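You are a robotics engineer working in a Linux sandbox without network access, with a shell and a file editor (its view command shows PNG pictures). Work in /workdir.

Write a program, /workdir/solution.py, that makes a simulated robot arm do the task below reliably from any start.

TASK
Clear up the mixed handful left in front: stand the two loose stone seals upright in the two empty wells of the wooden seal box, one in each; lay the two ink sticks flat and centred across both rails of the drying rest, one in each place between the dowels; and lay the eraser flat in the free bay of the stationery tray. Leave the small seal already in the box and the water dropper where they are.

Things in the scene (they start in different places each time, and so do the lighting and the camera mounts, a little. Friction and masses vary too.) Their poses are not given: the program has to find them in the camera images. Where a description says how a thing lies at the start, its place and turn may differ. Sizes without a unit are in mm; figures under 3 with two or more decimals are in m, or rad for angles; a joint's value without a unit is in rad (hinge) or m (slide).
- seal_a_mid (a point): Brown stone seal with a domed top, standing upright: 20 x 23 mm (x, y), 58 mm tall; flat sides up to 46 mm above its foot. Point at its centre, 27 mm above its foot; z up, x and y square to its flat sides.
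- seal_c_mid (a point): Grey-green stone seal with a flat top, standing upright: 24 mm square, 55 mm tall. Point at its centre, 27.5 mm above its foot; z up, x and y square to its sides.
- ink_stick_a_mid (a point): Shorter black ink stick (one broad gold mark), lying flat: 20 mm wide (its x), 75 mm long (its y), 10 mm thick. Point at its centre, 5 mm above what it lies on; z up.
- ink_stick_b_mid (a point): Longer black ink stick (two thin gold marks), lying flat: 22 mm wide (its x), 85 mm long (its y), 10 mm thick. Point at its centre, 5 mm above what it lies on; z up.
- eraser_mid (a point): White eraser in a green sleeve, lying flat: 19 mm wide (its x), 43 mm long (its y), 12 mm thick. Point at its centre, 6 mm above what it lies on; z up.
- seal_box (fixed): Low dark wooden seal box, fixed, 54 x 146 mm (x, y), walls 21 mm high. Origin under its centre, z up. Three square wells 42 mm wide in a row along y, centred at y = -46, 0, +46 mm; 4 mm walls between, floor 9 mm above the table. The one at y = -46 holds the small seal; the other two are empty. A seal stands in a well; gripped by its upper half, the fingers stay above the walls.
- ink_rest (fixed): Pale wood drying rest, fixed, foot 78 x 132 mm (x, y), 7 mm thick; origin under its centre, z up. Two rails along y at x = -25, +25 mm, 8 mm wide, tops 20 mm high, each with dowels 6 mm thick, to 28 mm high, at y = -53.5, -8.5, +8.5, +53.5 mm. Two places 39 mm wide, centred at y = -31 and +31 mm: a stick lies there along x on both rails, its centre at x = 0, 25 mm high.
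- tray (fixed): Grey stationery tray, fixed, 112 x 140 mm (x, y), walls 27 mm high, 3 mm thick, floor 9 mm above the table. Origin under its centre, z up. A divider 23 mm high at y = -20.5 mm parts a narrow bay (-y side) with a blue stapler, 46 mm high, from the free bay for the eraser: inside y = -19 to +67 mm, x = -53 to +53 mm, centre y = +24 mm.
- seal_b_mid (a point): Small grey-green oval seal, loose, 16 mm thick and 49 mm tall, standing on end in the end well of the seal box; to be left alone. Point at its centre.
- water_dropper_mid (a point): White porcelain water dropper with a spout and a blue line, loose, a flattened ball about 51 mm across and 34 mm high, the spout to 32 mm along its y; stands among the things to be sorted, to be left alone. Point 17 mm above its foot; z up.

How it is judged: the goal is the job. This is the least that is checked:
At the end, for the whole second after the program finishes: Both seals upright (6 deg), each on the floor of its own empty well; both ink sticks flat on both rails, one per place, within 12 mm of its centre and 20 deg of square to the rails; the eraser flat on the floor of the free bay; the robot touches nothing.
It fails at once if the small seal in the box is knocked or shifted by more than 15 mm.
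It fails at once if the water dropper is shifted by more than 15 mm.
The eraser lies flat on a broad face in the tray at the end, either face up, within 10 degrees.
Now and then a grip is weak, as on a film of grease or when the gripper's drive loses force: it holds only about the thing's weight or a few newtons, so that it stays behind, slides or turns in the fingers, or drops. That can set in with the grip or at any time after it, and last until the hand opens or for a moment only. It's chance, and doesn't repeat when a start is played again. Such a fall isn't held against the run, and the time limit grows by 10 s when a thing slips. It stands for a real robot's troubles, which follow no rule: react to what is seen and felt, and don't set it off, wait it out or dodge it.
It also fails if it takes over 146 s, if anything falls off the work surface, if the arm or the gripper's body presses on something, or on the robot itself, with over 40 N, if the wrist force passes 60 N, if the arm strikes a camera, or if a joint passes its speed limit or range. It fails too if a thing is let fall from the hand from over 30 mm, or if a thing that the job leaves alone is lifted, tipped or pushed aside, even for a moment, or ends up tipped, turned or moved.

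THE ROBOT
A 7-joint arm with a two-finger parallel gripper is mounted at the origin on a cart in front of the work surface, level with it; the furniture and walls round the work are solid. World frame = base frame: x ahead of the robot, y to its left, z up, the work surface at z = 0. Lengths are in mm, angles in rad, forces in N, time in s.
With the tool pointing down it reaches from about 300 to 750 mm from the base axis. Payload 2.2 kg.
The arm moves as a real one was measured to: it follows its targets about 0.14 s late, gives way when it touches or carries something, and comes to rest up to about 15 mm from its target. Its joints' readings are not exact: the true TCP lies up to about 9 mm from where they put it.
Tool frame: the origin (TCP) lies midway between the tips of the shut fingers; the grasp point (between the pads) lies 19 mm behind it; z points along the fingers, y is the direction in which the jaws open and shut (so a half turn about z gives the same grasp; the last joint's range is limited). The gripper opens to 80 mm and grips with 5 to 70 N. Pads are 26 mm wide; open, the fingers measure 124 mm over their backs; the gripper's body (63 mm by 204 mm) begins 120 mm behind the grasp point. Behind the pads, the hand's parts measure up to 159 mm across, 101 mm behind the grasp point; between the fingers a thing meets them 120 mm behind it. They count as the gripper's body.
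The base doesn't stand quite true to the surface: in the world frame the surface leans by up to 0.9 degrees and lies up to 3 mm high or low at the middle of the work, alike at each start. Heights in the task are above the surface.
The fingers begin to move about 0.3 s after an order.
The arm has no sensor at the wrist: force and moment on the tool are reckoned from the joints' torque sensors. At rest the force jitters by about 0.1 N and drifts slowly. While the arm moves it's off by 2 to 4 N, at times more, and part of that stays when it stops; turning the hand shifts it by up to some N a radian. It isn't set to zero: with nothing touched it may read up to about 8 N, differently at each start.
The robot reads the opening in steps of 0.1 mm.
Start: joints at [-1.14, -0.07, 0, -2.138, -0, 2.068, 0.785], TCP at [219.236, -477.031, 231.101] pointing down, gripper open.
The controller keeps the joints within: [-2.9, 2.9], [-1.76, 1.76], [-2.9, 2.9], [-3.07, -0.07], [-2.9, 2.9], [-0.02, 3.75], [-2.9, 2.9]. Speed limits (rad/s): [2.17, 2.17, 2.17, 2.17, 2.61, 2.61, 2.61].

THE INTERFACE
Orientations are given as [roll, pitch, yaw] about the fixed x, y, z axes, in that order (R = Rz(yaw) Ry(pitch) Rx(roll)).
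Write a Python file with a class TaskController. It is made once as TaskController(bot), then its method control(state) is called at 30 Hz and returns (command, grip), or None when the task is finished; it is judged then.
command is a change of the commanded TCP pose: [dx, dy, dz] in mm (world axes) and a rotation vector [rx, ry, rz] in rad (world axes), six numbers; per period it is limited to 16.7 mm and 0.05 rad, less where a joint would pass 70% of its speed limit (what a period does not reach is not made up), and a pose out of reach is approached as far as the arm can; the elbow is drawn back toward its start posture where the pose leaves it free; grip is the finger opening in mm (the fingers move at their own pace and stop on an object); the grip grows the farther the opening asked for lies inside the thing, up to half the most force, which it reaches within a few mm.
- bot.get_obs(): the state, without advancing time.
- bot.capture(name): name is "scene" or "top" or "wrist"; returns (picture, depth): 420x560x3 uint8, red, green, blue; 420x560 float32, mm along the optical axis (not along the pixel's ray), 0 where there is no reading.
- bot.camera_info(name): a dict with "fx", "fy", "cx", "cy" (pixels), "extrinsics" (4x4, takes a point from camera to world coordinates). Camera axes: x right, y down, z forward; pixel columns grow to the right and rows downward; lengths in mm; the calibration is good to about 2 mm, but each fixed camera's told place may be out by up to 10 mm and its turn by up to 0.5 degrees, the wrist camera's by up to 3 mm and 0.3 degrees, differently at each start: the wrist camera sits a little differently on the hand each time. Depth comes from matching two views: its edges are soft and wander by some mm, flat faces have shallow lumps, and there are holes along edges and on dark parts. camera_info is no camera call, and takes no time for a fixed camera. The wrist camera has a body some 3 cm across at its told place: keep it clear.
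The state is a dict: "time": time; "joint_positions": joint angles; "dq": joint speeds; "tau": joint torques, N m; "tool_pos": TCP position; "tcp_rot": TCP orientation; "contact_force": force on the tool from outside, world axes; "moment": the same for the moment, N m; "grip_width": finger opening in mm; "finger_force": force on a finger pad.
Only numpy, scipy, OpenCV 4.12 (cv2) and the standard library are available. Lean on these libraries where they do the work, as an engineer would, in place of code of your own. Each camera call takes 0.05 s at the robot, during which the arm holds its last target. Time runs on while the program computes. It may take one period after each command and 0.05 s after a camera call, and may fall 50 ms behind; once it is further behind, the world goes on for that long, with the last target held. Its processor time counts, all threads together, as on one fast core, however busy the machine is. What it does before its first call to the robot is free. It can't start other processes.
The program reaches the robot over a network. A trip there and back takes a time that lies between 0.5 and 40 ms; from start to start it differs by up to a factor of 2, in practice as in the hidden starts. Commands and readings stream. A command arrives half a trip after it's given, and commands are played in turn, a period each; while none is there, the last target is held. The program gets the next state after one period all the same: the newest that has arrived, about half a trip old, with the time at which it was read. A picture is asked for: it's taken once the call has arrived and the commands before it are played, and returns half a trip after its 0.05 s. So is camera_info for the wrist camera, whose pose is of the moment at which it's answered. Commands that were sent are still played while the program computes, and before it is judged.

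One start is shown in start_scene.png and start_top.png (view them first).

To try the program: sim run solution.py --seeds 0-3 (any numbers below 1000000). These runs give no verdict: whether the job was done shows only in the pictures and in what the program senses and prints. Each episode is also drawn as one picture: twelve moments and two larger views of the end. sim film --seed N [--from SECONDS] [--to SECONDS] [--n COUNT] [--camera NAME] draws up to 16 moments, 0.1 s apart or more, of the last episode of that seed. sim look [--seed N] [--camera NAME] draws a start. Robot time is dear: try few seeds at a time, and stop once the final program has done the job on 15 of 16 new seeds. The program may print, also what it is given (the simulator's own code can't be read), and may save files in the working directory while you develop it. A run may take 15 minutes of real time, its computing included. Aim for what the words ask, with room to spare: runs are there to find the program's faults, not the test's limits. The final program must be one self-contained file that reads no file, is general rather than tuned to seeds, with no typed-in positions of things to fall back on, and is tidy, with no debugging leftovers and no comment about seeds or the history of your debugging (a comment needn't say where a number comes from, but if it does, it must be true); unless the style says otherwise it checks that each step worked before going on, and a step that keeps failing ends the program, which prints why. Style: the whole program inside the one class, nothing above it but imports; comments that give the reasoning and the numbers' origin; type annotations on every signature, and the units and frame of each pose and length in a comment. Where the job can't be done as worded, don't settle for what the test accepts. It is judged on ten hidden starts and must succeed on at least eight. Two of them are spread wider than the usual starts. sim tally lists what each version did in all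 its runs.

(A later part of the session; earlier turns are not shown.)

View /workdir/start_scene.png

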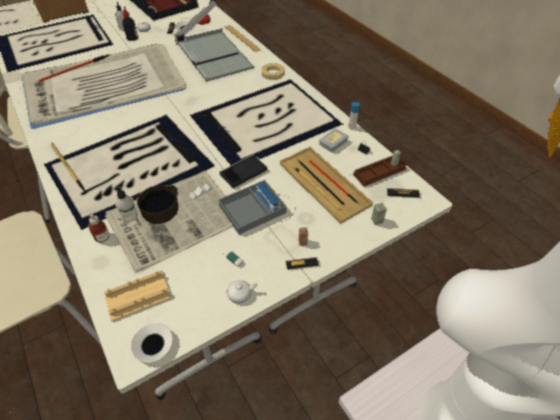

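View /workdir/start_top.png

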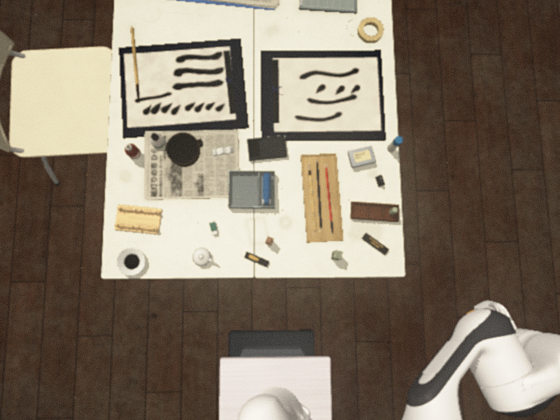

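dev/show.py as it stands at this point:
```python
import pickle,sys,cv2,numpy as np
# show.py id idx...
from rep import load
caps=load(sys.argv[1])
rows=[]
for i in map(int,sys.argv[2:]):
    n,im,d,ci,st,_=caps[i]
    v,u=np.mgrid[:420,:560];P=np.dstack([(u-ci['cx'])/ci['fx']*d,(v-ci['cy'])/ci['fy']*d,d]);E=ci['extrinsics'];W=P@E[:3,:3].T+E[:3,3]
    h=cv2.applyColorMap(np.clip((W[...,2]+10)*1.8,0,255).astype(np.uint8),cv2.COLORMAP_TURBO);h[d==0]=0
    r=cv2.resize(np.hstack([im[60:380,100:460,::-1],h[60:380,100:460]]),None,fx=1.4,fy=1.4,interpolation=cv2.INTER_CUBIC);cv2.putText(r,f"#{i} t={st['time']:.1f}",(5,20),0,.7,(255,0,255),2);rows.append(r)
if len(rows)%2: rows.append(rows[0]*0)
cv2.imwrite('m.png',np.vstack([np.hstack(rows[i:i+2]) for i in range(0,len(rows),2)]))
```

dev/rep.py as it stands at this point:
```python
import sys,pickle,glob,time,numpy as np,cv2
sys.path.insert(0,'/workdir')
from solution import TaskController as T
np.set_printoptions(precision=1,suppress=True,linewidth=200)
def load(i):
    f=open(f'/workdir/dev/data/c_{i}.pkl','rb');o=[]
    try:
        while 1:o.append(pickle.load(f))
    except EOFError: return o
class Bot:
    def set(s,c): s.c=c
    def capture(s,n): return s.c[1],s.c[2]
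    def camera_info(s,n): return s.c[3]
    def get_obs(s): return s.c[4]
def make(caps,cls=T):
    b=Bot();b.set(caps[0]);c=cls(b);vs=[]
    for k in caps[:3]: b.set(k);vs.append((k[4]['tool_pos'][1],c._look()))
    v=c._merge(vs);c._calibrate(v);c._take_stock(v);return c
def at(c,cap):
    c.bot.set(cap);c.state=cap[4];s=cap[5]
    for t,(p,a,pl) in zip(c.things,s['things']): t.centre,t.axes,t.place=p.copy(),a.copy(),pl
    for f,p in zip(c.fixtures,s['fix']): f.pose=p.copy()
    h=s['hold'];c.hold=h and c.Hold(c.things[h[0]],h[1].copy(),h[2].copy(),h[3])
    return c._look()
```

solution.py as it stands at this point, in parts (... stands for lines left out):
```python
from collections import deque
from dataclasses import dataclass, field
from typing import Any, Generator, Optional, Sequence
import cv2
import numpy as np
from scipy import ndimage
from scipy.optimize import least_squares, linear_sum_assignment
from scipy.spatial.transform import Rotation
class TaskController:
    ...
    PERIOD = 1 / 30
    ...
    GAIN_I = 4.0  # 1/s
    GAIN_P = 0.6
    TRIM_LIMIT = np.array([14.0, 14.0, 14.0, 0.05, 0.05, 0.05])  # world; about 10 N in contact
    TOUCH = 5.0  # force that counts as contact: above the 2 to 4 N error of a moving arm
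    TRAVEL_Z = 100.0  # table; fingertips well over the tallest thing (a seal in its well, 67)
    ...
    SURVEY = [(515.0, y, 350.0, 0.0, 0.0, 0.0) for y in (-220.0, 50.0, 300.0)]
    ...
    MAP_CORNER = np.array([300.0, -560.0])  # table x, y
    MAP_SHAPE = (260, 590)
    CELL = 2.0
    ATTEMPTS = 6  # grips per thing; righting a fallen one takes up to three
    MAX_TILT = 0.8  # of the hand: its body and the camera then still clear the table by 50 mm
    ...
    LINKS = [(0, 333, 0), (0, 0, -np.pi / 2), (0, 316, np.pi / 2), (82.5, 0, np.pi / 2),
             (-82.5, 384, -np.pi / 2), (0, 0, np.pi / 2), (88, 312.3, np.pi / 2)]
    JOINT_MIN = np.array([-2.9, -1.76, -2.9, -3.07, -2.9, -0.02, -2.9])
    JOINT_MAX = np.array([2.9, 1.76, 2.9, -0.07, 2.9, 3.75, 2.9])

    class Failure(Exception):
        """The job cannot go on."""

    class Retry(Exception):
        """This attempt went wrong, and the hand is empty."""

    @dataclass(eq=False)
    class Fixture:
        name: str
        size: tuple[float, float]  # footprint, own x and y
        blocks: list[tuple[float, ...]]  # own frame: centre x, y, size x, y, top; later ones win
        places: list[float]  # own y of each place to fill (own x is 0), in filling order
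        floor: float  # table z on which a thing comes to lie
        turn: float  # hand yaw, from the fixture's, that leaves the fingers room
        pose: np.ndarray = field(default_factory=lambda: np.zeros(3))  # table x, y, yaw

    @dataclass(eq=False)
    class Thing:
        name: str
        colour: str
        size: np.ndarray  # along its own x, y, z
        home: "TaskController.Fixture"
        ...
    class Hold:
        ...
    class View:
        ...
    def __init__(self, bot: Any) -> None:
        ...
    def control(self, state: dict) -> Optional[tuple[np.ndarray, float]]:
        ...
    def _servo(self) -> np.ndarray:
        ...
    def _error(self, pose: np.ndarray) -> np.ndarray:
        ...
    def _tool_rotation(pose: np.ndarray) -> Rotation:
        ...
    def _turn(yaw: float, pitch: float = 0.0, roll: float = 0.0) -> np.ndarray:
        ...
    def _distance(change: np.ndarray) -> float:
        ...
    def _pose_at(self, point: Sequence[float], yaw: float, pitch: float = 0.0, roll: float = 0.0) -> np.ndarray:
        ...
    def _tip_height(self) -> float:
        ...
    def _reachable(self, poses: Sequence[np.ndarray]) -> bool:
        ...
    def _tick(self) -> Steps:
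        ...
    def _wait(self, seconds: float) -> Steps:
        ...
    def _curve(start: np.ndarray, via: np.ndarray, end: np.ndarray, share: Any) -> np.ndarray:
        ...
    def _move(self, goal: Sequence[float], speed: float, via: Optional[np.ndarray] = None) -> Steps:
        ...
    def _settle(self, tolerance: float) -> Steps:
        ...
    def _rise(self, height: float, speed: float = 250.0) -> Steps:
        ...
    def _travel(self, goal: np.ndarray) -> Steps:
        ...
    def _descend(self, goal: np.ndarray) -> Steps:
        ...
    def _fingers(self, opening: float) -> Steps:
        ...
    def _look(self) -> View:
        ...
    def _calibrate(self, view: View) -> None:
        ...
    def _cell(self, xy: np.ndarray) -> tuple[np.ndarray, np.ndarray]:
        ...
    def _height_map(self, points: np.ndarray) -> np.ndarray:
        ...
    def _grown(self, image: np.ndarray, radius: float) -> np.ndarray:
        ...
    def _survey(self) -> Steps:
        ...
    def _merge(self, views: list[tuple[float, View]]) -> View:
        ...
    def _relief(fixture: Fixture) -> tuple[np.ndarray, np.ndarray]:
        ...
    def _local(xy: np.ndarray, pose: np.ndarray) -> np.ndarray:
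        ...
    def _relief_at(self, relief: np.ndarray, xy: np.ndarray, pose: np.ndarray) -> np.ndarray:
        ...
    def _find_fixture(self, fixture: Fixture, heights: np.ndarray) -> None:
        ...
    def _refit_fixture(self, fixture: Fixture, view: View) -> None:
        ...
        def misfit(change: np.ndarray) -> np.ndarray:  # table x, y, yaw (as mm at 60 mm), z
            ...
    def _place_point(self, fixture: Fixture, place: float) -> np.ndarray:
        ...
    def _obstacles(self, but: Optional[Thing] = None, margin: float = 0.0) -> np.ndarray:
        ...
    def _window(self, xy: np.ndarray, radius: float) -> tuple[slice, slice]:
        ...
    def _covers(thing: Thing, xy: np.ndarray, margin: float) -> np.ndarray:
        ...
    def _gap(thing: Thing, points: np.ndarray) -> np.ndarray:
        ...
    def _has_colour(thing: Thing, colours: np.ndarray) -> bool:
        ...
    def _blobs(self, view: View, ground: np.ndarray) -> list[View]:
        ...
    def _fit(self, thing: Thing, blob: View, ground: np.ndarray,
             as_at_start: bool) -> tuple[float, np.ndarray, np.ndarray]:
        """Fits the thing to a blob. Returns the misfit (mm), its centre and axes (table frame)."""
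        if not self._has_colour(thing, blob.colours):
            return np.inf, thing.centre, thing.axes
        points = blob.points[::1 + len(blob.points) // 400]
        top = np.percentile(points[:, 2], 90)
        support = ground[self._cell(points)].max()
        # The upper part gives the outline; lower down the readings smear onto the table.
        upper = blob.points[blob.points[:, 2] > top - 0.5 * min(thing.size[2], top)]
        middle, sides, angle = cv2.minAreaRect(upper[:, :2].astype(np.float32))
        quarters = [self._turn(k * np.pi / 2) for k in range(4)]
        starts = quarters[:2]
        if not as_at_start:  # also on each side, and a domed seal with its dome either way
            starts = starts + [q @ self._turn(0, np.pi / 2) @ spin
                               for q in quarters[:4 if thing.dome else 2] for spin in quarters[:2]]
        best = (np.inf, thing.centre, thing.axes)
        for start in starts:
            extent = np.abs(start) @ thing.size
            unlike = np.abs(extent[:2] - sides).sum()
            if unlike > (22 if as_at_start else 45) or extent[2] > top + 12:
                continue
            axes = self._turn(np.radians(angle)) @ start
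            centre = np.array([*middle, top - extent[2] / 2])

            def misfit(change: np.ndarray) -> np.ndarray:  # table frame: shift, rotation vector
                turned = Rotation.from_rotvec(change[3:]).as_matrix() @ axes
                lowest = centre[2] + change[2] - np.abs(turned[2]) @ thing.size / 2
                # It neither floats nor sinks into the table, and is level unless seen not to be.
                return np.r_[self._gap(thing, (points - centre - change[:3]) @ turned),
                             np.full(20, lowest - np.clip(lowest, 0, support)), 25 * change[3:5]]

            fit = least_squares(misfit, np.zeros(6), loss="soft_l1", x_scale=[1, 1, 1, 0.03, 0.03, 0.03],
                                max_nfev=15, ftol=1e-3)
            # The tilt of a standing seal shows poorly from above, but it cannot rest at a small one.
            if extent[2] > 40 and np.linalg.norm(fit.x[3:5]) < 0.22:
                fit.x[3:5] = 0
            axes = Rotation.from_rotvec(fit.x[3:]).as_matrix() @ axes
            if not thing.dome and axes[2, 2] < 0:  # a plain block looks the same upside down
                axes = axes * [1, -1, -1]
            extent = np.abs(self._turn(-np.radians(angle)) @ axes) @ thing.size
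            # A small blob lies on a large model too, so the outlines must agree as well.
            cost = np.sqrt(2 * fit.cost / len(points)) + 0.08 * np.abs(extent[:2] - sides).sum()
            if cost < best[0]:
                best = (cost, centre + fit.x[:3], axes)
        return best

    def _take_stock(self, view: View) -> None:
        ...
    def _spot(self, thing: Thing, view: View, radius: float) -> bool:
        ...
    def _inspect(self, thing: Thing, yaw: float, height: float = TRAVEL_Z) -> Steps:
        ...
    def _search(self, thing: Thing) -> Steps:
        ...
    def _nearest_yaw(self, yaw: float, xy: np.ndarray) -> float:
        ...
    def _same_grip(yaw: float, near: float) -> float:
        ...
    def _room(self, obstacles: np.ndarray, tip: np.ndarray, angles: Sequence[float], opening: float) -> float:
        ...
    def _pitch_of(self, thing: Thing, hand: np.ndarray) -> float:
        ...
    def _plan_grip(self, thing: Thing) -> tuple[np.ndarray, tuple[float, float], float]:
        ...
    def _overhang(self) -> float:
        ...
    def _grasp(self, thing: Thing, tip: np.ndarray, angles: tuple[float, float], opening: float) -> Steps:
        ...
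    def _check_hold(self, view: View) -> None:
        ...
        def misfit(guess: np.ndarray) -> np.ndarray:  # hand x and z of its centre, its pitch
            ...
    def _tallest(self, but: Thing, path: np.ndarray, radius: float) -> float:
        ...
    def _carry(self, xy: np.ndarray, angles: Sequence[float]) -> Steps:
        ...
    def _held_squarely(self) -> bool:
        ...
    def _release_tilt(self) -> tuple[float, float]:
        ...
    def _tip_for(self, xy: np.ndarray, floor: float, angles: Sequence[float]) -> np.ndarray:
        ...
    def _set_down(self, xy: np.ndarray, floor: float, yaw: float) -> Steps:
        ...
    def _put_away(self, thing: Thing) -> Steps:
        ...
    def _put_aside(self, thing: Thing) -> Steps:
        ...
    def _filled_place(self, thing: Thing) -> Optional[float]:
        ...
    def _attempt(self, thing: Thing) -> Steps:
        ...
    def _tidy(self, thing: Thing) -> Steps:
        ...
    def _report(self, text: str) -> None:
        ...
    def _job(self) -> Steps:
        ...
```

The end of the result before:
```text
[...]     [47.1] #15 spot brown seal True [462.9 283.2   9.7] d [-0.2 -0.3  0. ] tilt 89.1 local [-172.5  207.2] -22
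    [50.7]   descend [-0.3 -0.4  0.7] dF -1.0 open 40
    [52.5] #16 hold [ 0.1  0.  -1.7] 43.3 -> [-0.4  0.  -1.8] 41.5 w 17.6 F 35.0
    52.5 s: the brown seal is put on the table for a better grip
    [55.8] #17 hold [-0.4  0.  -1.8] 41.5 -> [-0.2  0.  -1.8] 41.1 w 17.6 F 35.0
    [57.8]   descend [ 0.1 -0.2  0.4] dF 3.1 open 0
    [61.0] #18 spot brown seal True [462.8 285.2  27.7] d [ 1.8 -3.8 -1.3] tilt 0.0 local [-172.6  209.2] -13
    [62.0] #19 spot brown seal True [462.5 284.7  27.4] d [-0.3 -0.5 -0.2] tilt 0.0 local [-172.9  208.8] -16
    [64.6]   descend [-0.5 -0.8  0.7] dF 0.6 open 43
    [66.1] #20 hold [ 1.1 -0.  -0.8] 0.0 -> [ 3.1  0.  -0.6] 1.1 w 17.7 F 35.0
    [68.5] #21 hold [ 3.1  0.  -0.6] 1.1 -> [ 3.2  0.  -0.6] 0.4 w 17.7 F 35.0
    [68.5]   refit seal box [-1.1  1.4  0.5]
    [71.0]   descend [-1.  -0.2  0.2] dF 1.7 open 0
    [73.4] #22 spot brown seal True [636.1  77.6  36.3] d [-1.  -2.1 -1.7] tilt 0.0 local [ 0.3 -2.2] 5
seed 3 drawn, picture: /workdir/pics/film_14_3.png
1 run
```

```bash
cd /workdir; python3 dev/show.py 9165 6 7 8 12 13 14; python3 - <<'E'
import sys;sys.path.insert(0,'/workdir/dev')
from rep import *
caps=load(9165);o=[]
for k in (5,6,7,8,12,13):
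    n,im,d,ci,st,sn=caps[k];p=caps[k+1][5]['things'][0 if k<9 else 1][0];q=np.linalg.inv(ci['extrinsics'])@np.r_[p+[0,0,4],1]
    u,v=int(q[0]/q[2]*ci['fx']+ci['cx']),int(q[1]/q[2]*ci['fy']+ci['cy']);o.append(cv2.resize(im[v-45:v+45,u-45:u+45,::-1],None,fx=5,fy=5,interpolation=cv2.INTER_CUBIC))
cv2.imwrite('m2.png',np.vstack([np.hstack(o[:3]),np.hstack(o[3:])]))
E
```

View /workdir/m2.png

```text
Traceback (most recent call last):
  File "<stdin>", line 6, in <module>
cv2.error: OpenCV(4.12.0) /io/opencv/modules/imgproc/src/resize.cpp:4208: error: (-215:Assertion failed) !ssize.empty() in function 'resize'
```

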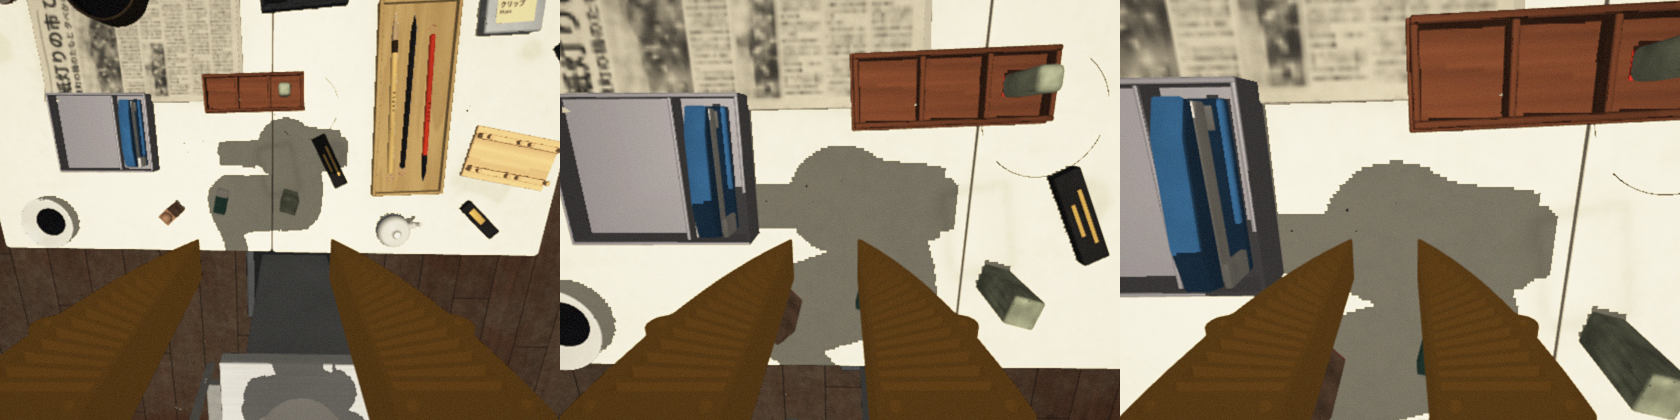

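```bash
cd /workdir; python3 - <<'E'
import sys;sys.path.insert(0,'/workdir/dev')
from rep import *
caps=load(9165);o=[]
for k in (5,6,7,8,12,13):
    n,im,d,ci,st,sn=caps[k];p=caps[k+1][5]['things'][0 if k<9 else 1][0];q=np.linalg.inv(ci['extrinsics'])@np.r_[p+[0,0,4],1]
    u,v=int(q[0]/q[2]*ci['fx']+ci['cx']),int(q[1]/q[2]*ci['fy']+ci['cy']);o.append(cv2.resize(cv2.copyMakeBorder(im,50,50,50,50,0)[v:v+100,u:u+100,::-1],None,fx=5,fy=5,interpolation=cv2.INTER_CUBIC))
cv2.imwrite('m2.png',np.vstack([np.hstack(o[:3]),np.hstack(o[3:])]))
E
```

View /workdir/m2.png

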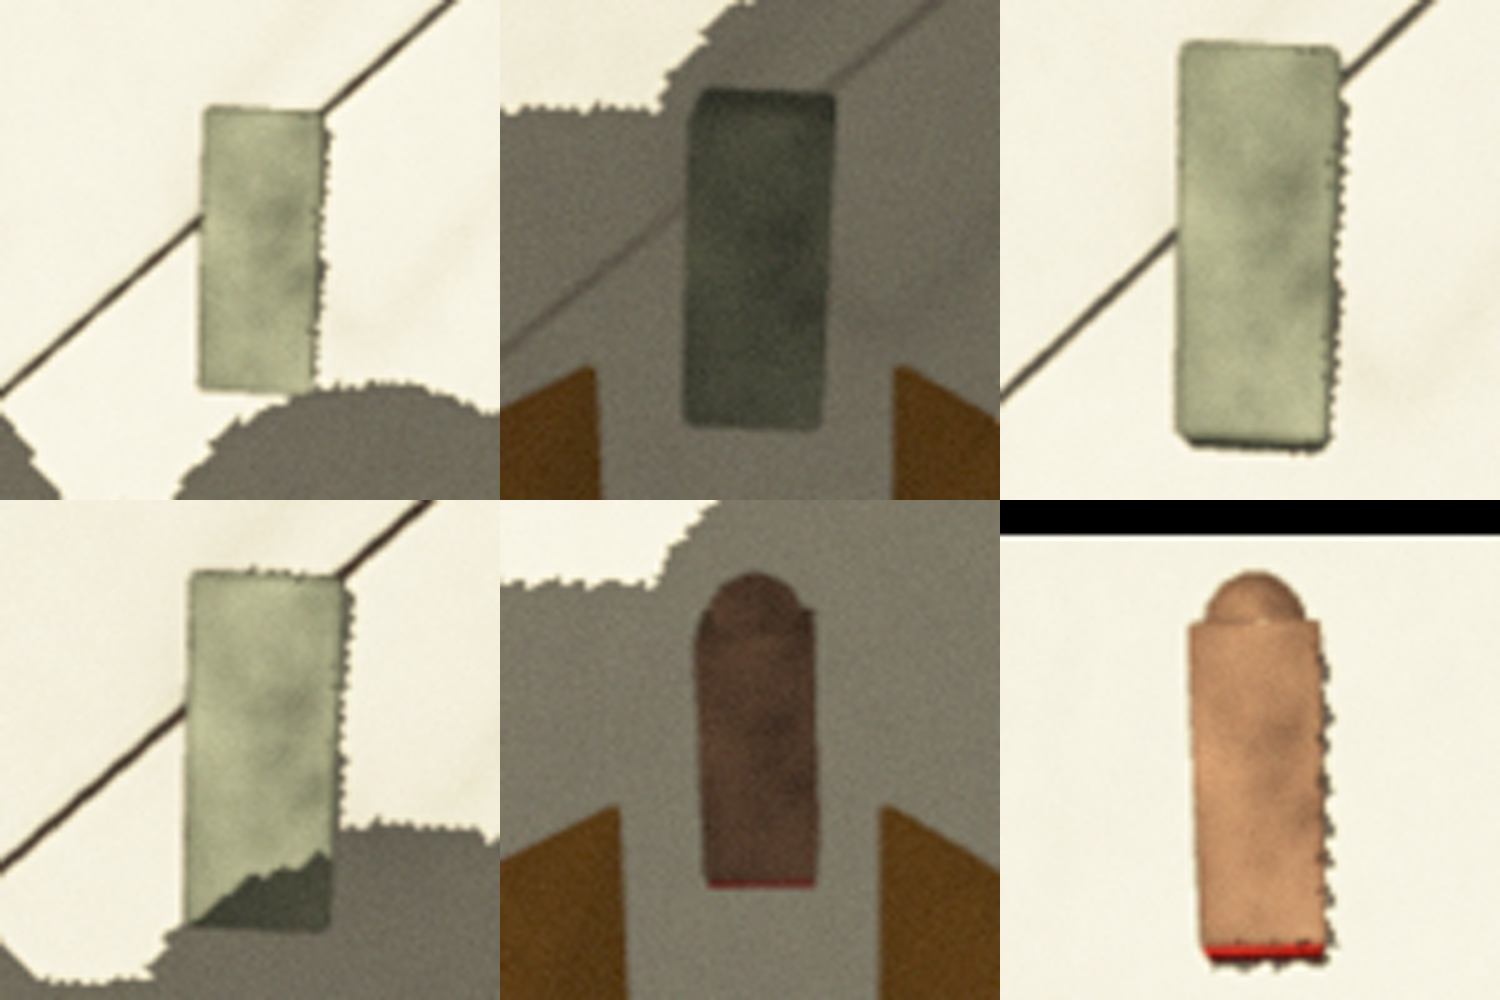

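```bash
cd /workdir; python3 - <<'E'
import sys;sys.path.insert(0,'/workdir/dev')
from rep import *
caps=load(9165);o=[];p=caps[9][5]['things'][0][0]
for k in (6,7,9,10,11,13,16,17,18,20,21,22):
    n,im,d,ci,st,sn=caps[k];q=np.linalg.inv(ci['extrinsics'])@np.r_[p+[0,0,4],1]
    u,v=int(q[0]/q[2]*ci['fx']+ci['cx']),int(q[1]/q[2]*ci['fy']+ci['cy'])
    if 0<u<560 and 0<v<420:
        t=cv2.resize(cv2.copyMakeBorder(im,50,50,50,50,0)[v:v+100,u:u+100,::-1],None,fx=4,fy=4,interpolation=cv2.INTER_CUBIC);t=(255*(t/255)**.6).astype(np.uint8);cv2.putText(t,str(k),(5,20),0,.7,(255,0,255));o.append(t)
while len(o)%4:o.append(o[0]*0)
cv2.imwrite('m2.png',np.vstack([np.hstack(o[i:i+4]) for i in range(0,len(o),4)]))
E
```

View /workdir/m2.png

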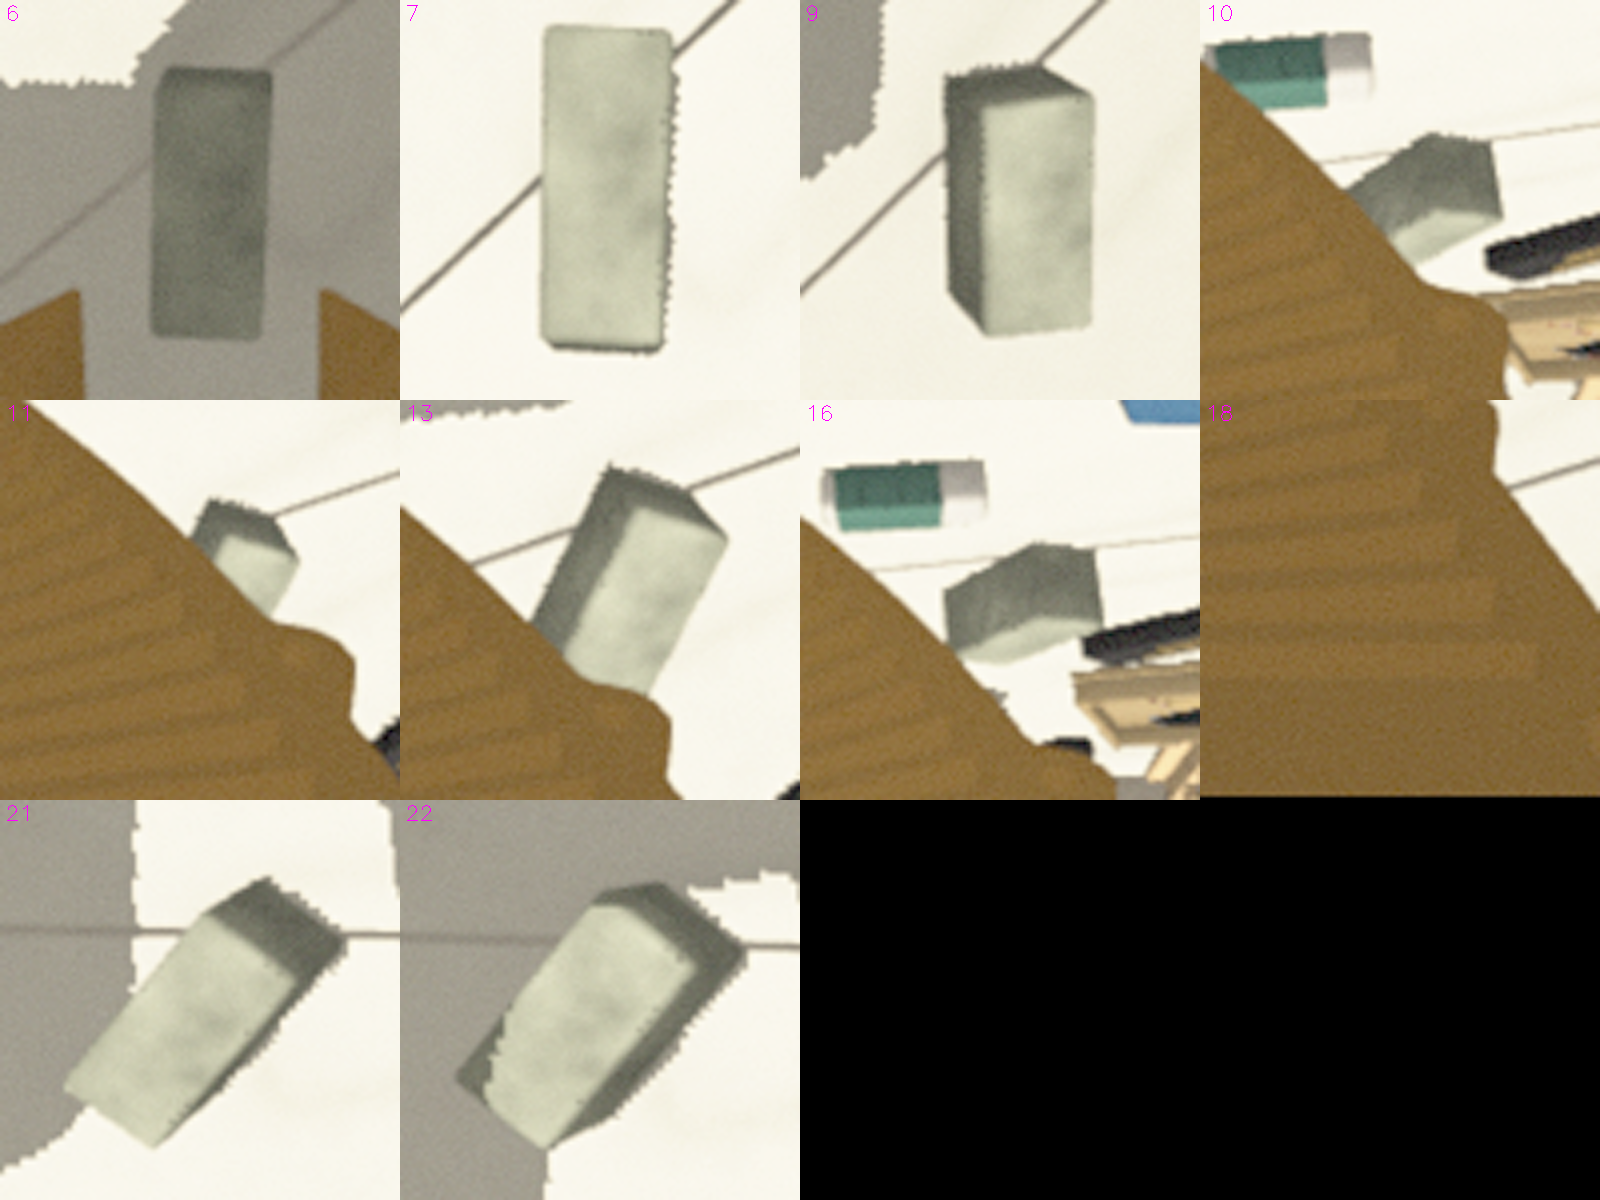

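```bash
cd /workdir; python3 - <<'E'
import sys;sys.path.insert(0,'/workdir/dev')
from rep import *
src=open('solution.py').read().replace("            if cost < best[0]:","            print('   ',round(cost,2),round(np.sqrt(2*fit.cost/len(points)),2),(axes[:,2]).round(1),centre+fit.x[:3],np.round(sides))\n            if cost < best[0]:")
g={};exec(src.replace('@dataclass','@dataclass'),sys.modules['solution'].__dict__);T2=sys.modules['solution'].TaskController
caps=load(9165)
import io,contextlib
with contextlib.redirect_stdout(io.StringIO()): c=make(caps,T2)
for k in (11,13,14,15):
    v=at(c,caps[k]);print(k);c._spot(c.things[1],v,60)
log=pickle.load(open('dev/data/r_9165.pkl','rb'));lim=np.array([2.17]*4+[2.61]*3)
for st,p,tr,g,h in log[::2]:
    if (abs(st['dq'])/lim).max()>.6: print(round(st['time'],1),(st['dq']/lim*100).round(),p[3:]*57,tr[:3],st['joint_positions'])
print(np.abs([l[2] for l in log]).max(0)*[1,1,1,100,100,100])
E
```

```text
11
    1.36 0.79 [0.3 0.9 0. ] [463.3 282.9  10.9] [54. 22.]
    1.12 0.75 [0.3 0.9 0. ] [463.7 283.4   9.5] [54. 22.]
    1.43 0.95 [-0.4 -0.9  0. ] [460.9 276.5  10.9] [54. 22.]
    1.24 0.89 [-0.3 -0.9 -0. ] [460.9 276.1   9.5] [54. 22.]
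13
    1.38 0.72 [0.4 0.9 0. ] [462.6 285.   11. ] [54. 21.]
    1.04 0.68 [0.4 0.9 0. ] [463.  284.9   9.7] [54. 21.]
    1.73 0.91 [-0.4 -0.9  0. ] [460.5 277.9  11. ] [54. 21.]
    1.29 0.89 [-0.3 -0.9 -0. ] [460.2 277.7   9.7] [54. 21.]
14
    1.71 0.71 [0.4 0.9 0. ] [462.4 283.   11. ] [54. 21.]
    1.15 0.77 [0.4 0.9 0. ] [463.1 283.5   9.7] [54. 21.]
    1.6 0.86 [-0.3 -0.9 -0. ] [460.1 276.6  10.8] [54. 21.]
    1.21 0.84 [-0.4 -0.9 -0. ] [460.2 276.5   9.6] [54. 21.]
15
    1.22 0.74 [0.4 0.9 0. ] [462.9 282.6  11. ] [56. 21.]
    0.95 0.77 [0.4 0.9 0. ] [462.9 283.2   9.7] [56. 21.]
    1.19 0.89 [-0.3 -0.9  0. ] [460.5 276.7  10.9] [56. 21.]
    1.08 0.86 [-0.4 -0.9 -0. ] [460.3 276.6   9.6] [56. 21.]
41.8 [ -7. -50.  -4. -61.   6.  37.  -6.] [68.1 20.9  0. ] [-6.7 -0.5  7.5] [ 0.8  0.6 -0.1 -1.5 -0.2  1.6  0.3]
41.9 [-10. -56.  -3. -66.   7.  39.  -9.] [68.1 17.2  0. ] [-7.6 -1.2  7.7] [ 0.8  0.5 -0.1 -1.6 -0.2  1.7  0.3]
41.9 [-13. -60.  -3. -69.   9.  39. -12.] [68.1 13.7  0. ] [-8.6 -1.9  7.7] [ 0.8  0.5 -0.1 -1.7 -0.2  1.8  0.3]
42.0 [-14. -61.  -3. -69.  10.  38. -15.] [68.1 10.3  0. ] [-9.6 -2.4  7.7] [ 0.7  0.4 -0.1 -1.8 -0.2  1.8  0.3]
42.1 [-14. -61.  -4. -67.  11.  37. -17.] [68.1  7.3  0. ] [-10.6  -2.8   7.5] [ 0.7  0.3 -0.1 -1.9 -0.1  1.9  0.2]
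42.1 [-14. -58.  -4. -63.  12.  34. -18.] [68.1  4.6  0. ] [-11.5  -3.1   7.2] [ 0.7  0.2 -0.2 -2.  -0.1  2.   0.2]
47.9 [ 16.  46.   2.  63. -15. -50.  17.] [68.3 30.6  0. ] [-1.3  4.1  4.1] [ 0.6  0.2  0.  -2.1 -0.2  2.   0.3]
48.0 [ 17.  52.   1.  66. -13. -49.  14.] [68.4 34.6  0. ] [-0.7  4.4  3.4] [ 0.6  0.3  0.  -2.  -0.2  1.9  0.3]
48.1 [ 16.  55.  -0.  68. -12. -47.  11.] [68.6 38.2  0. ] [-0.   4.6  2.7] [ 0.6  0.3  0.  -1.9 -0.2  1.8  0.3]
48.1 [ 14.  56.  -0.  69. -10. -46.   8.] [68.7 41.3  0. ] [0.6 4.7 2. ] [ 0.7  0.4  0.  -1.8 -0.2  1.8  0.4]
48.2 [ 13.  57.   0.  68.  -9. -43.   6.] [68.8 43.7  0. ] [1.3 4.9 1.4] [ 0.7  0.5  0.  -1.7 -0.3  1.7  0.4]
48.3 [ 12.  56.  -2.  67.  -7. -40.   3.] [68.8 45.1  0. ] [2.1 5.1 0.7] [ 0.7  0.6  0.  -1.6 -0.3  1.6  0.4]
48.3 [ 12.  54.  -5.  63.  -5. -32.   1.] [68.9 45.6  0. ] [3.1 5.3 0. ] [ 0.7  0.7  0.  -1.5 -0.3  1.5  0.4]
53.8 [-12. -43.   0. -61.  14.  52. -12.] [68.9  8.9  0. ] [-11.5  -3.6   8.6] [ 0.8  0.5 -0.1 -1.8 -0.1  1.9  0.3]
53.9 [-13. -42.   0. -62.  17.  54. -16.] [68.9  4.4  0. ] [-12.1  -3.8   8.5] [ 0.8  0.4 -0.1 -1.9 -0.1  2.   0.3]
54.0 [-14. -40.   1. -62.  21.  56. -21.] [68.9 -0.1  0. ] [-12.7  -4.    8.4] [ 0.7  0.4 -0.1 -1.9 -0.1  2.1  0.2]
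54.0 [-15. -38.   2. -61.  27.  56. -27.] [68.9 -4.6  0. ] [-13.2  -4.2   8.3] [ 0.7  0.3 -0.1 -2.  -0.   2.2  0.2]
54.3 [-10. -21.   5. -43.  66.  41. -63.] [ 68.9 -21.4   0. ] [-14.   -4.7   8. ] [ 0.6  0.1 -0.1 -2.3  0.3  2.6 -0.1]
54.4 [ -7. -16.   4. -34.  69.  31. -66.] [ 68.9 -25.1   0. ] [-13.9  -4.8   7.9] [ 0.6  0.1 -0.1 -2.4  0.4  2.6 -0.2]
54.4 [ -4. -12.   4. -25.  70.  23. -66.] [ 68.9 -28.6   0. ] [-13.6  -4.7   7.9] [ 0.6  0.1 -0.1 -2.4  0.5  2.7 -0.4]
54.5 [ -2.  -8.   3. -18.  70.  16. -66.] [ 68.9 -31.7   0. ] [-13.2  -4.7   7.9] [ 0.6  0.1 -0.1 -2.5  0.6  2.7 -0.5]
54.6 [ -1.  -5.   2. -12.  70.  10. -66.] [ 68.9 -34.5   0. ] [-12.7  -4.5   7.9] [ 0.6  0.1 -0.1 -2.5  0.8  2.7 -0.6]
54.6 [ -1.  -2.   1.  -7.  70.   5. -67.] [ 68.9 -36.8   0. ] [-12.   -4.3   7.9] [ 0.6  0.1 -0.1 -2.5  0.9  2.8 -0.7]
54.7 [ -2.  -1.  -0.  -4.  70.   1. -68.] [ 68.9 -38.7   0. ] [-11.1  -4.1   7.9] [ 0.6  0.1 -0.1 -2.5  1.   2.8 -0.8]
54.8 [ -3.   0.  -0.  -3.  69.   0. -69.] [ 68.9 -40.1   0. ] [-10.   -3.9   7.9] [ 0.6  0.1 -0.1 -2.5  1.1  2.8 -0.9]
54.8 [ -6.   0.   0.  -3.  63.  -4. -65.] [ 68.9 -41.    0. ] [-8.8 -3.5  7.9] [ 0.6  0.1 -0.1 -2.5  1.2  2.8 -1.1]
59.8 [  0.  -4.   8.   0. -64.  11.  67.] [ 68.9 -25.4   0. ] [-5.4  1.2  7.1] [ 0.5 -0.  -0.  -2.6  1.3  2.7 -1.2]
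59.9 [  0.  -5.   8.   0. -68.   7.  70.] [ 68.9 -21.4   0. ] [-5.3  1.3  7.2] [ 0.5 -0.  -0.  -2.6  1.1  2.7 -1. ]
59.9 [ -0.  -5.   7.   0. -69.   3.  70.] [ 68.9 -17.5   0. ] [-5.2  1.2  7.3] [ 0.5 -0.  -0.  -2.6  1.   2.7 -0.9]
60.0 [ -2.  -5.   7.   0. -70.   0.  69.] [ 68.9 -13.6   0. ] [-5.2  1.   7.4] [ 0.5 -0.   0.  -2.6  0.9  2.7 -0.8]
60.0 [ -5.  -5.   8.   0. -70.  -2.  67.] [ 68.9 -10.    0. ] [-5.1  0.7  7.4] [ 0.5 -0.   0.  -2.6  0.8  2.7 -0.7]
60.1 [ -8.  -4.   8.   1. -70.  -9.  66.] [68.9 -6.8  0. ] [-4.9  0.2  7.4] [ 0.4 -0.   0.  -2.6  0.7  2.7 -0.6]
60.2 [-10.  -3.   9.   6. -70. -17.  65.] [68.9 -4.   0. ] [-4.7 -0.3  7.5] [ 0.4 -0.1  0.  -2.6  0.5  2.7 -0.4]
60.2 [-10.  -1.   9.  12. -67. -24.  62.] [68.9 -1.9  0. ] [-4.2 -0.9  7.7] [ 0.4 -0.1  0.  -2.6  0.4  2.7 -0.3]
[14.  11.8 13.1  5.   5.   2.2]
```

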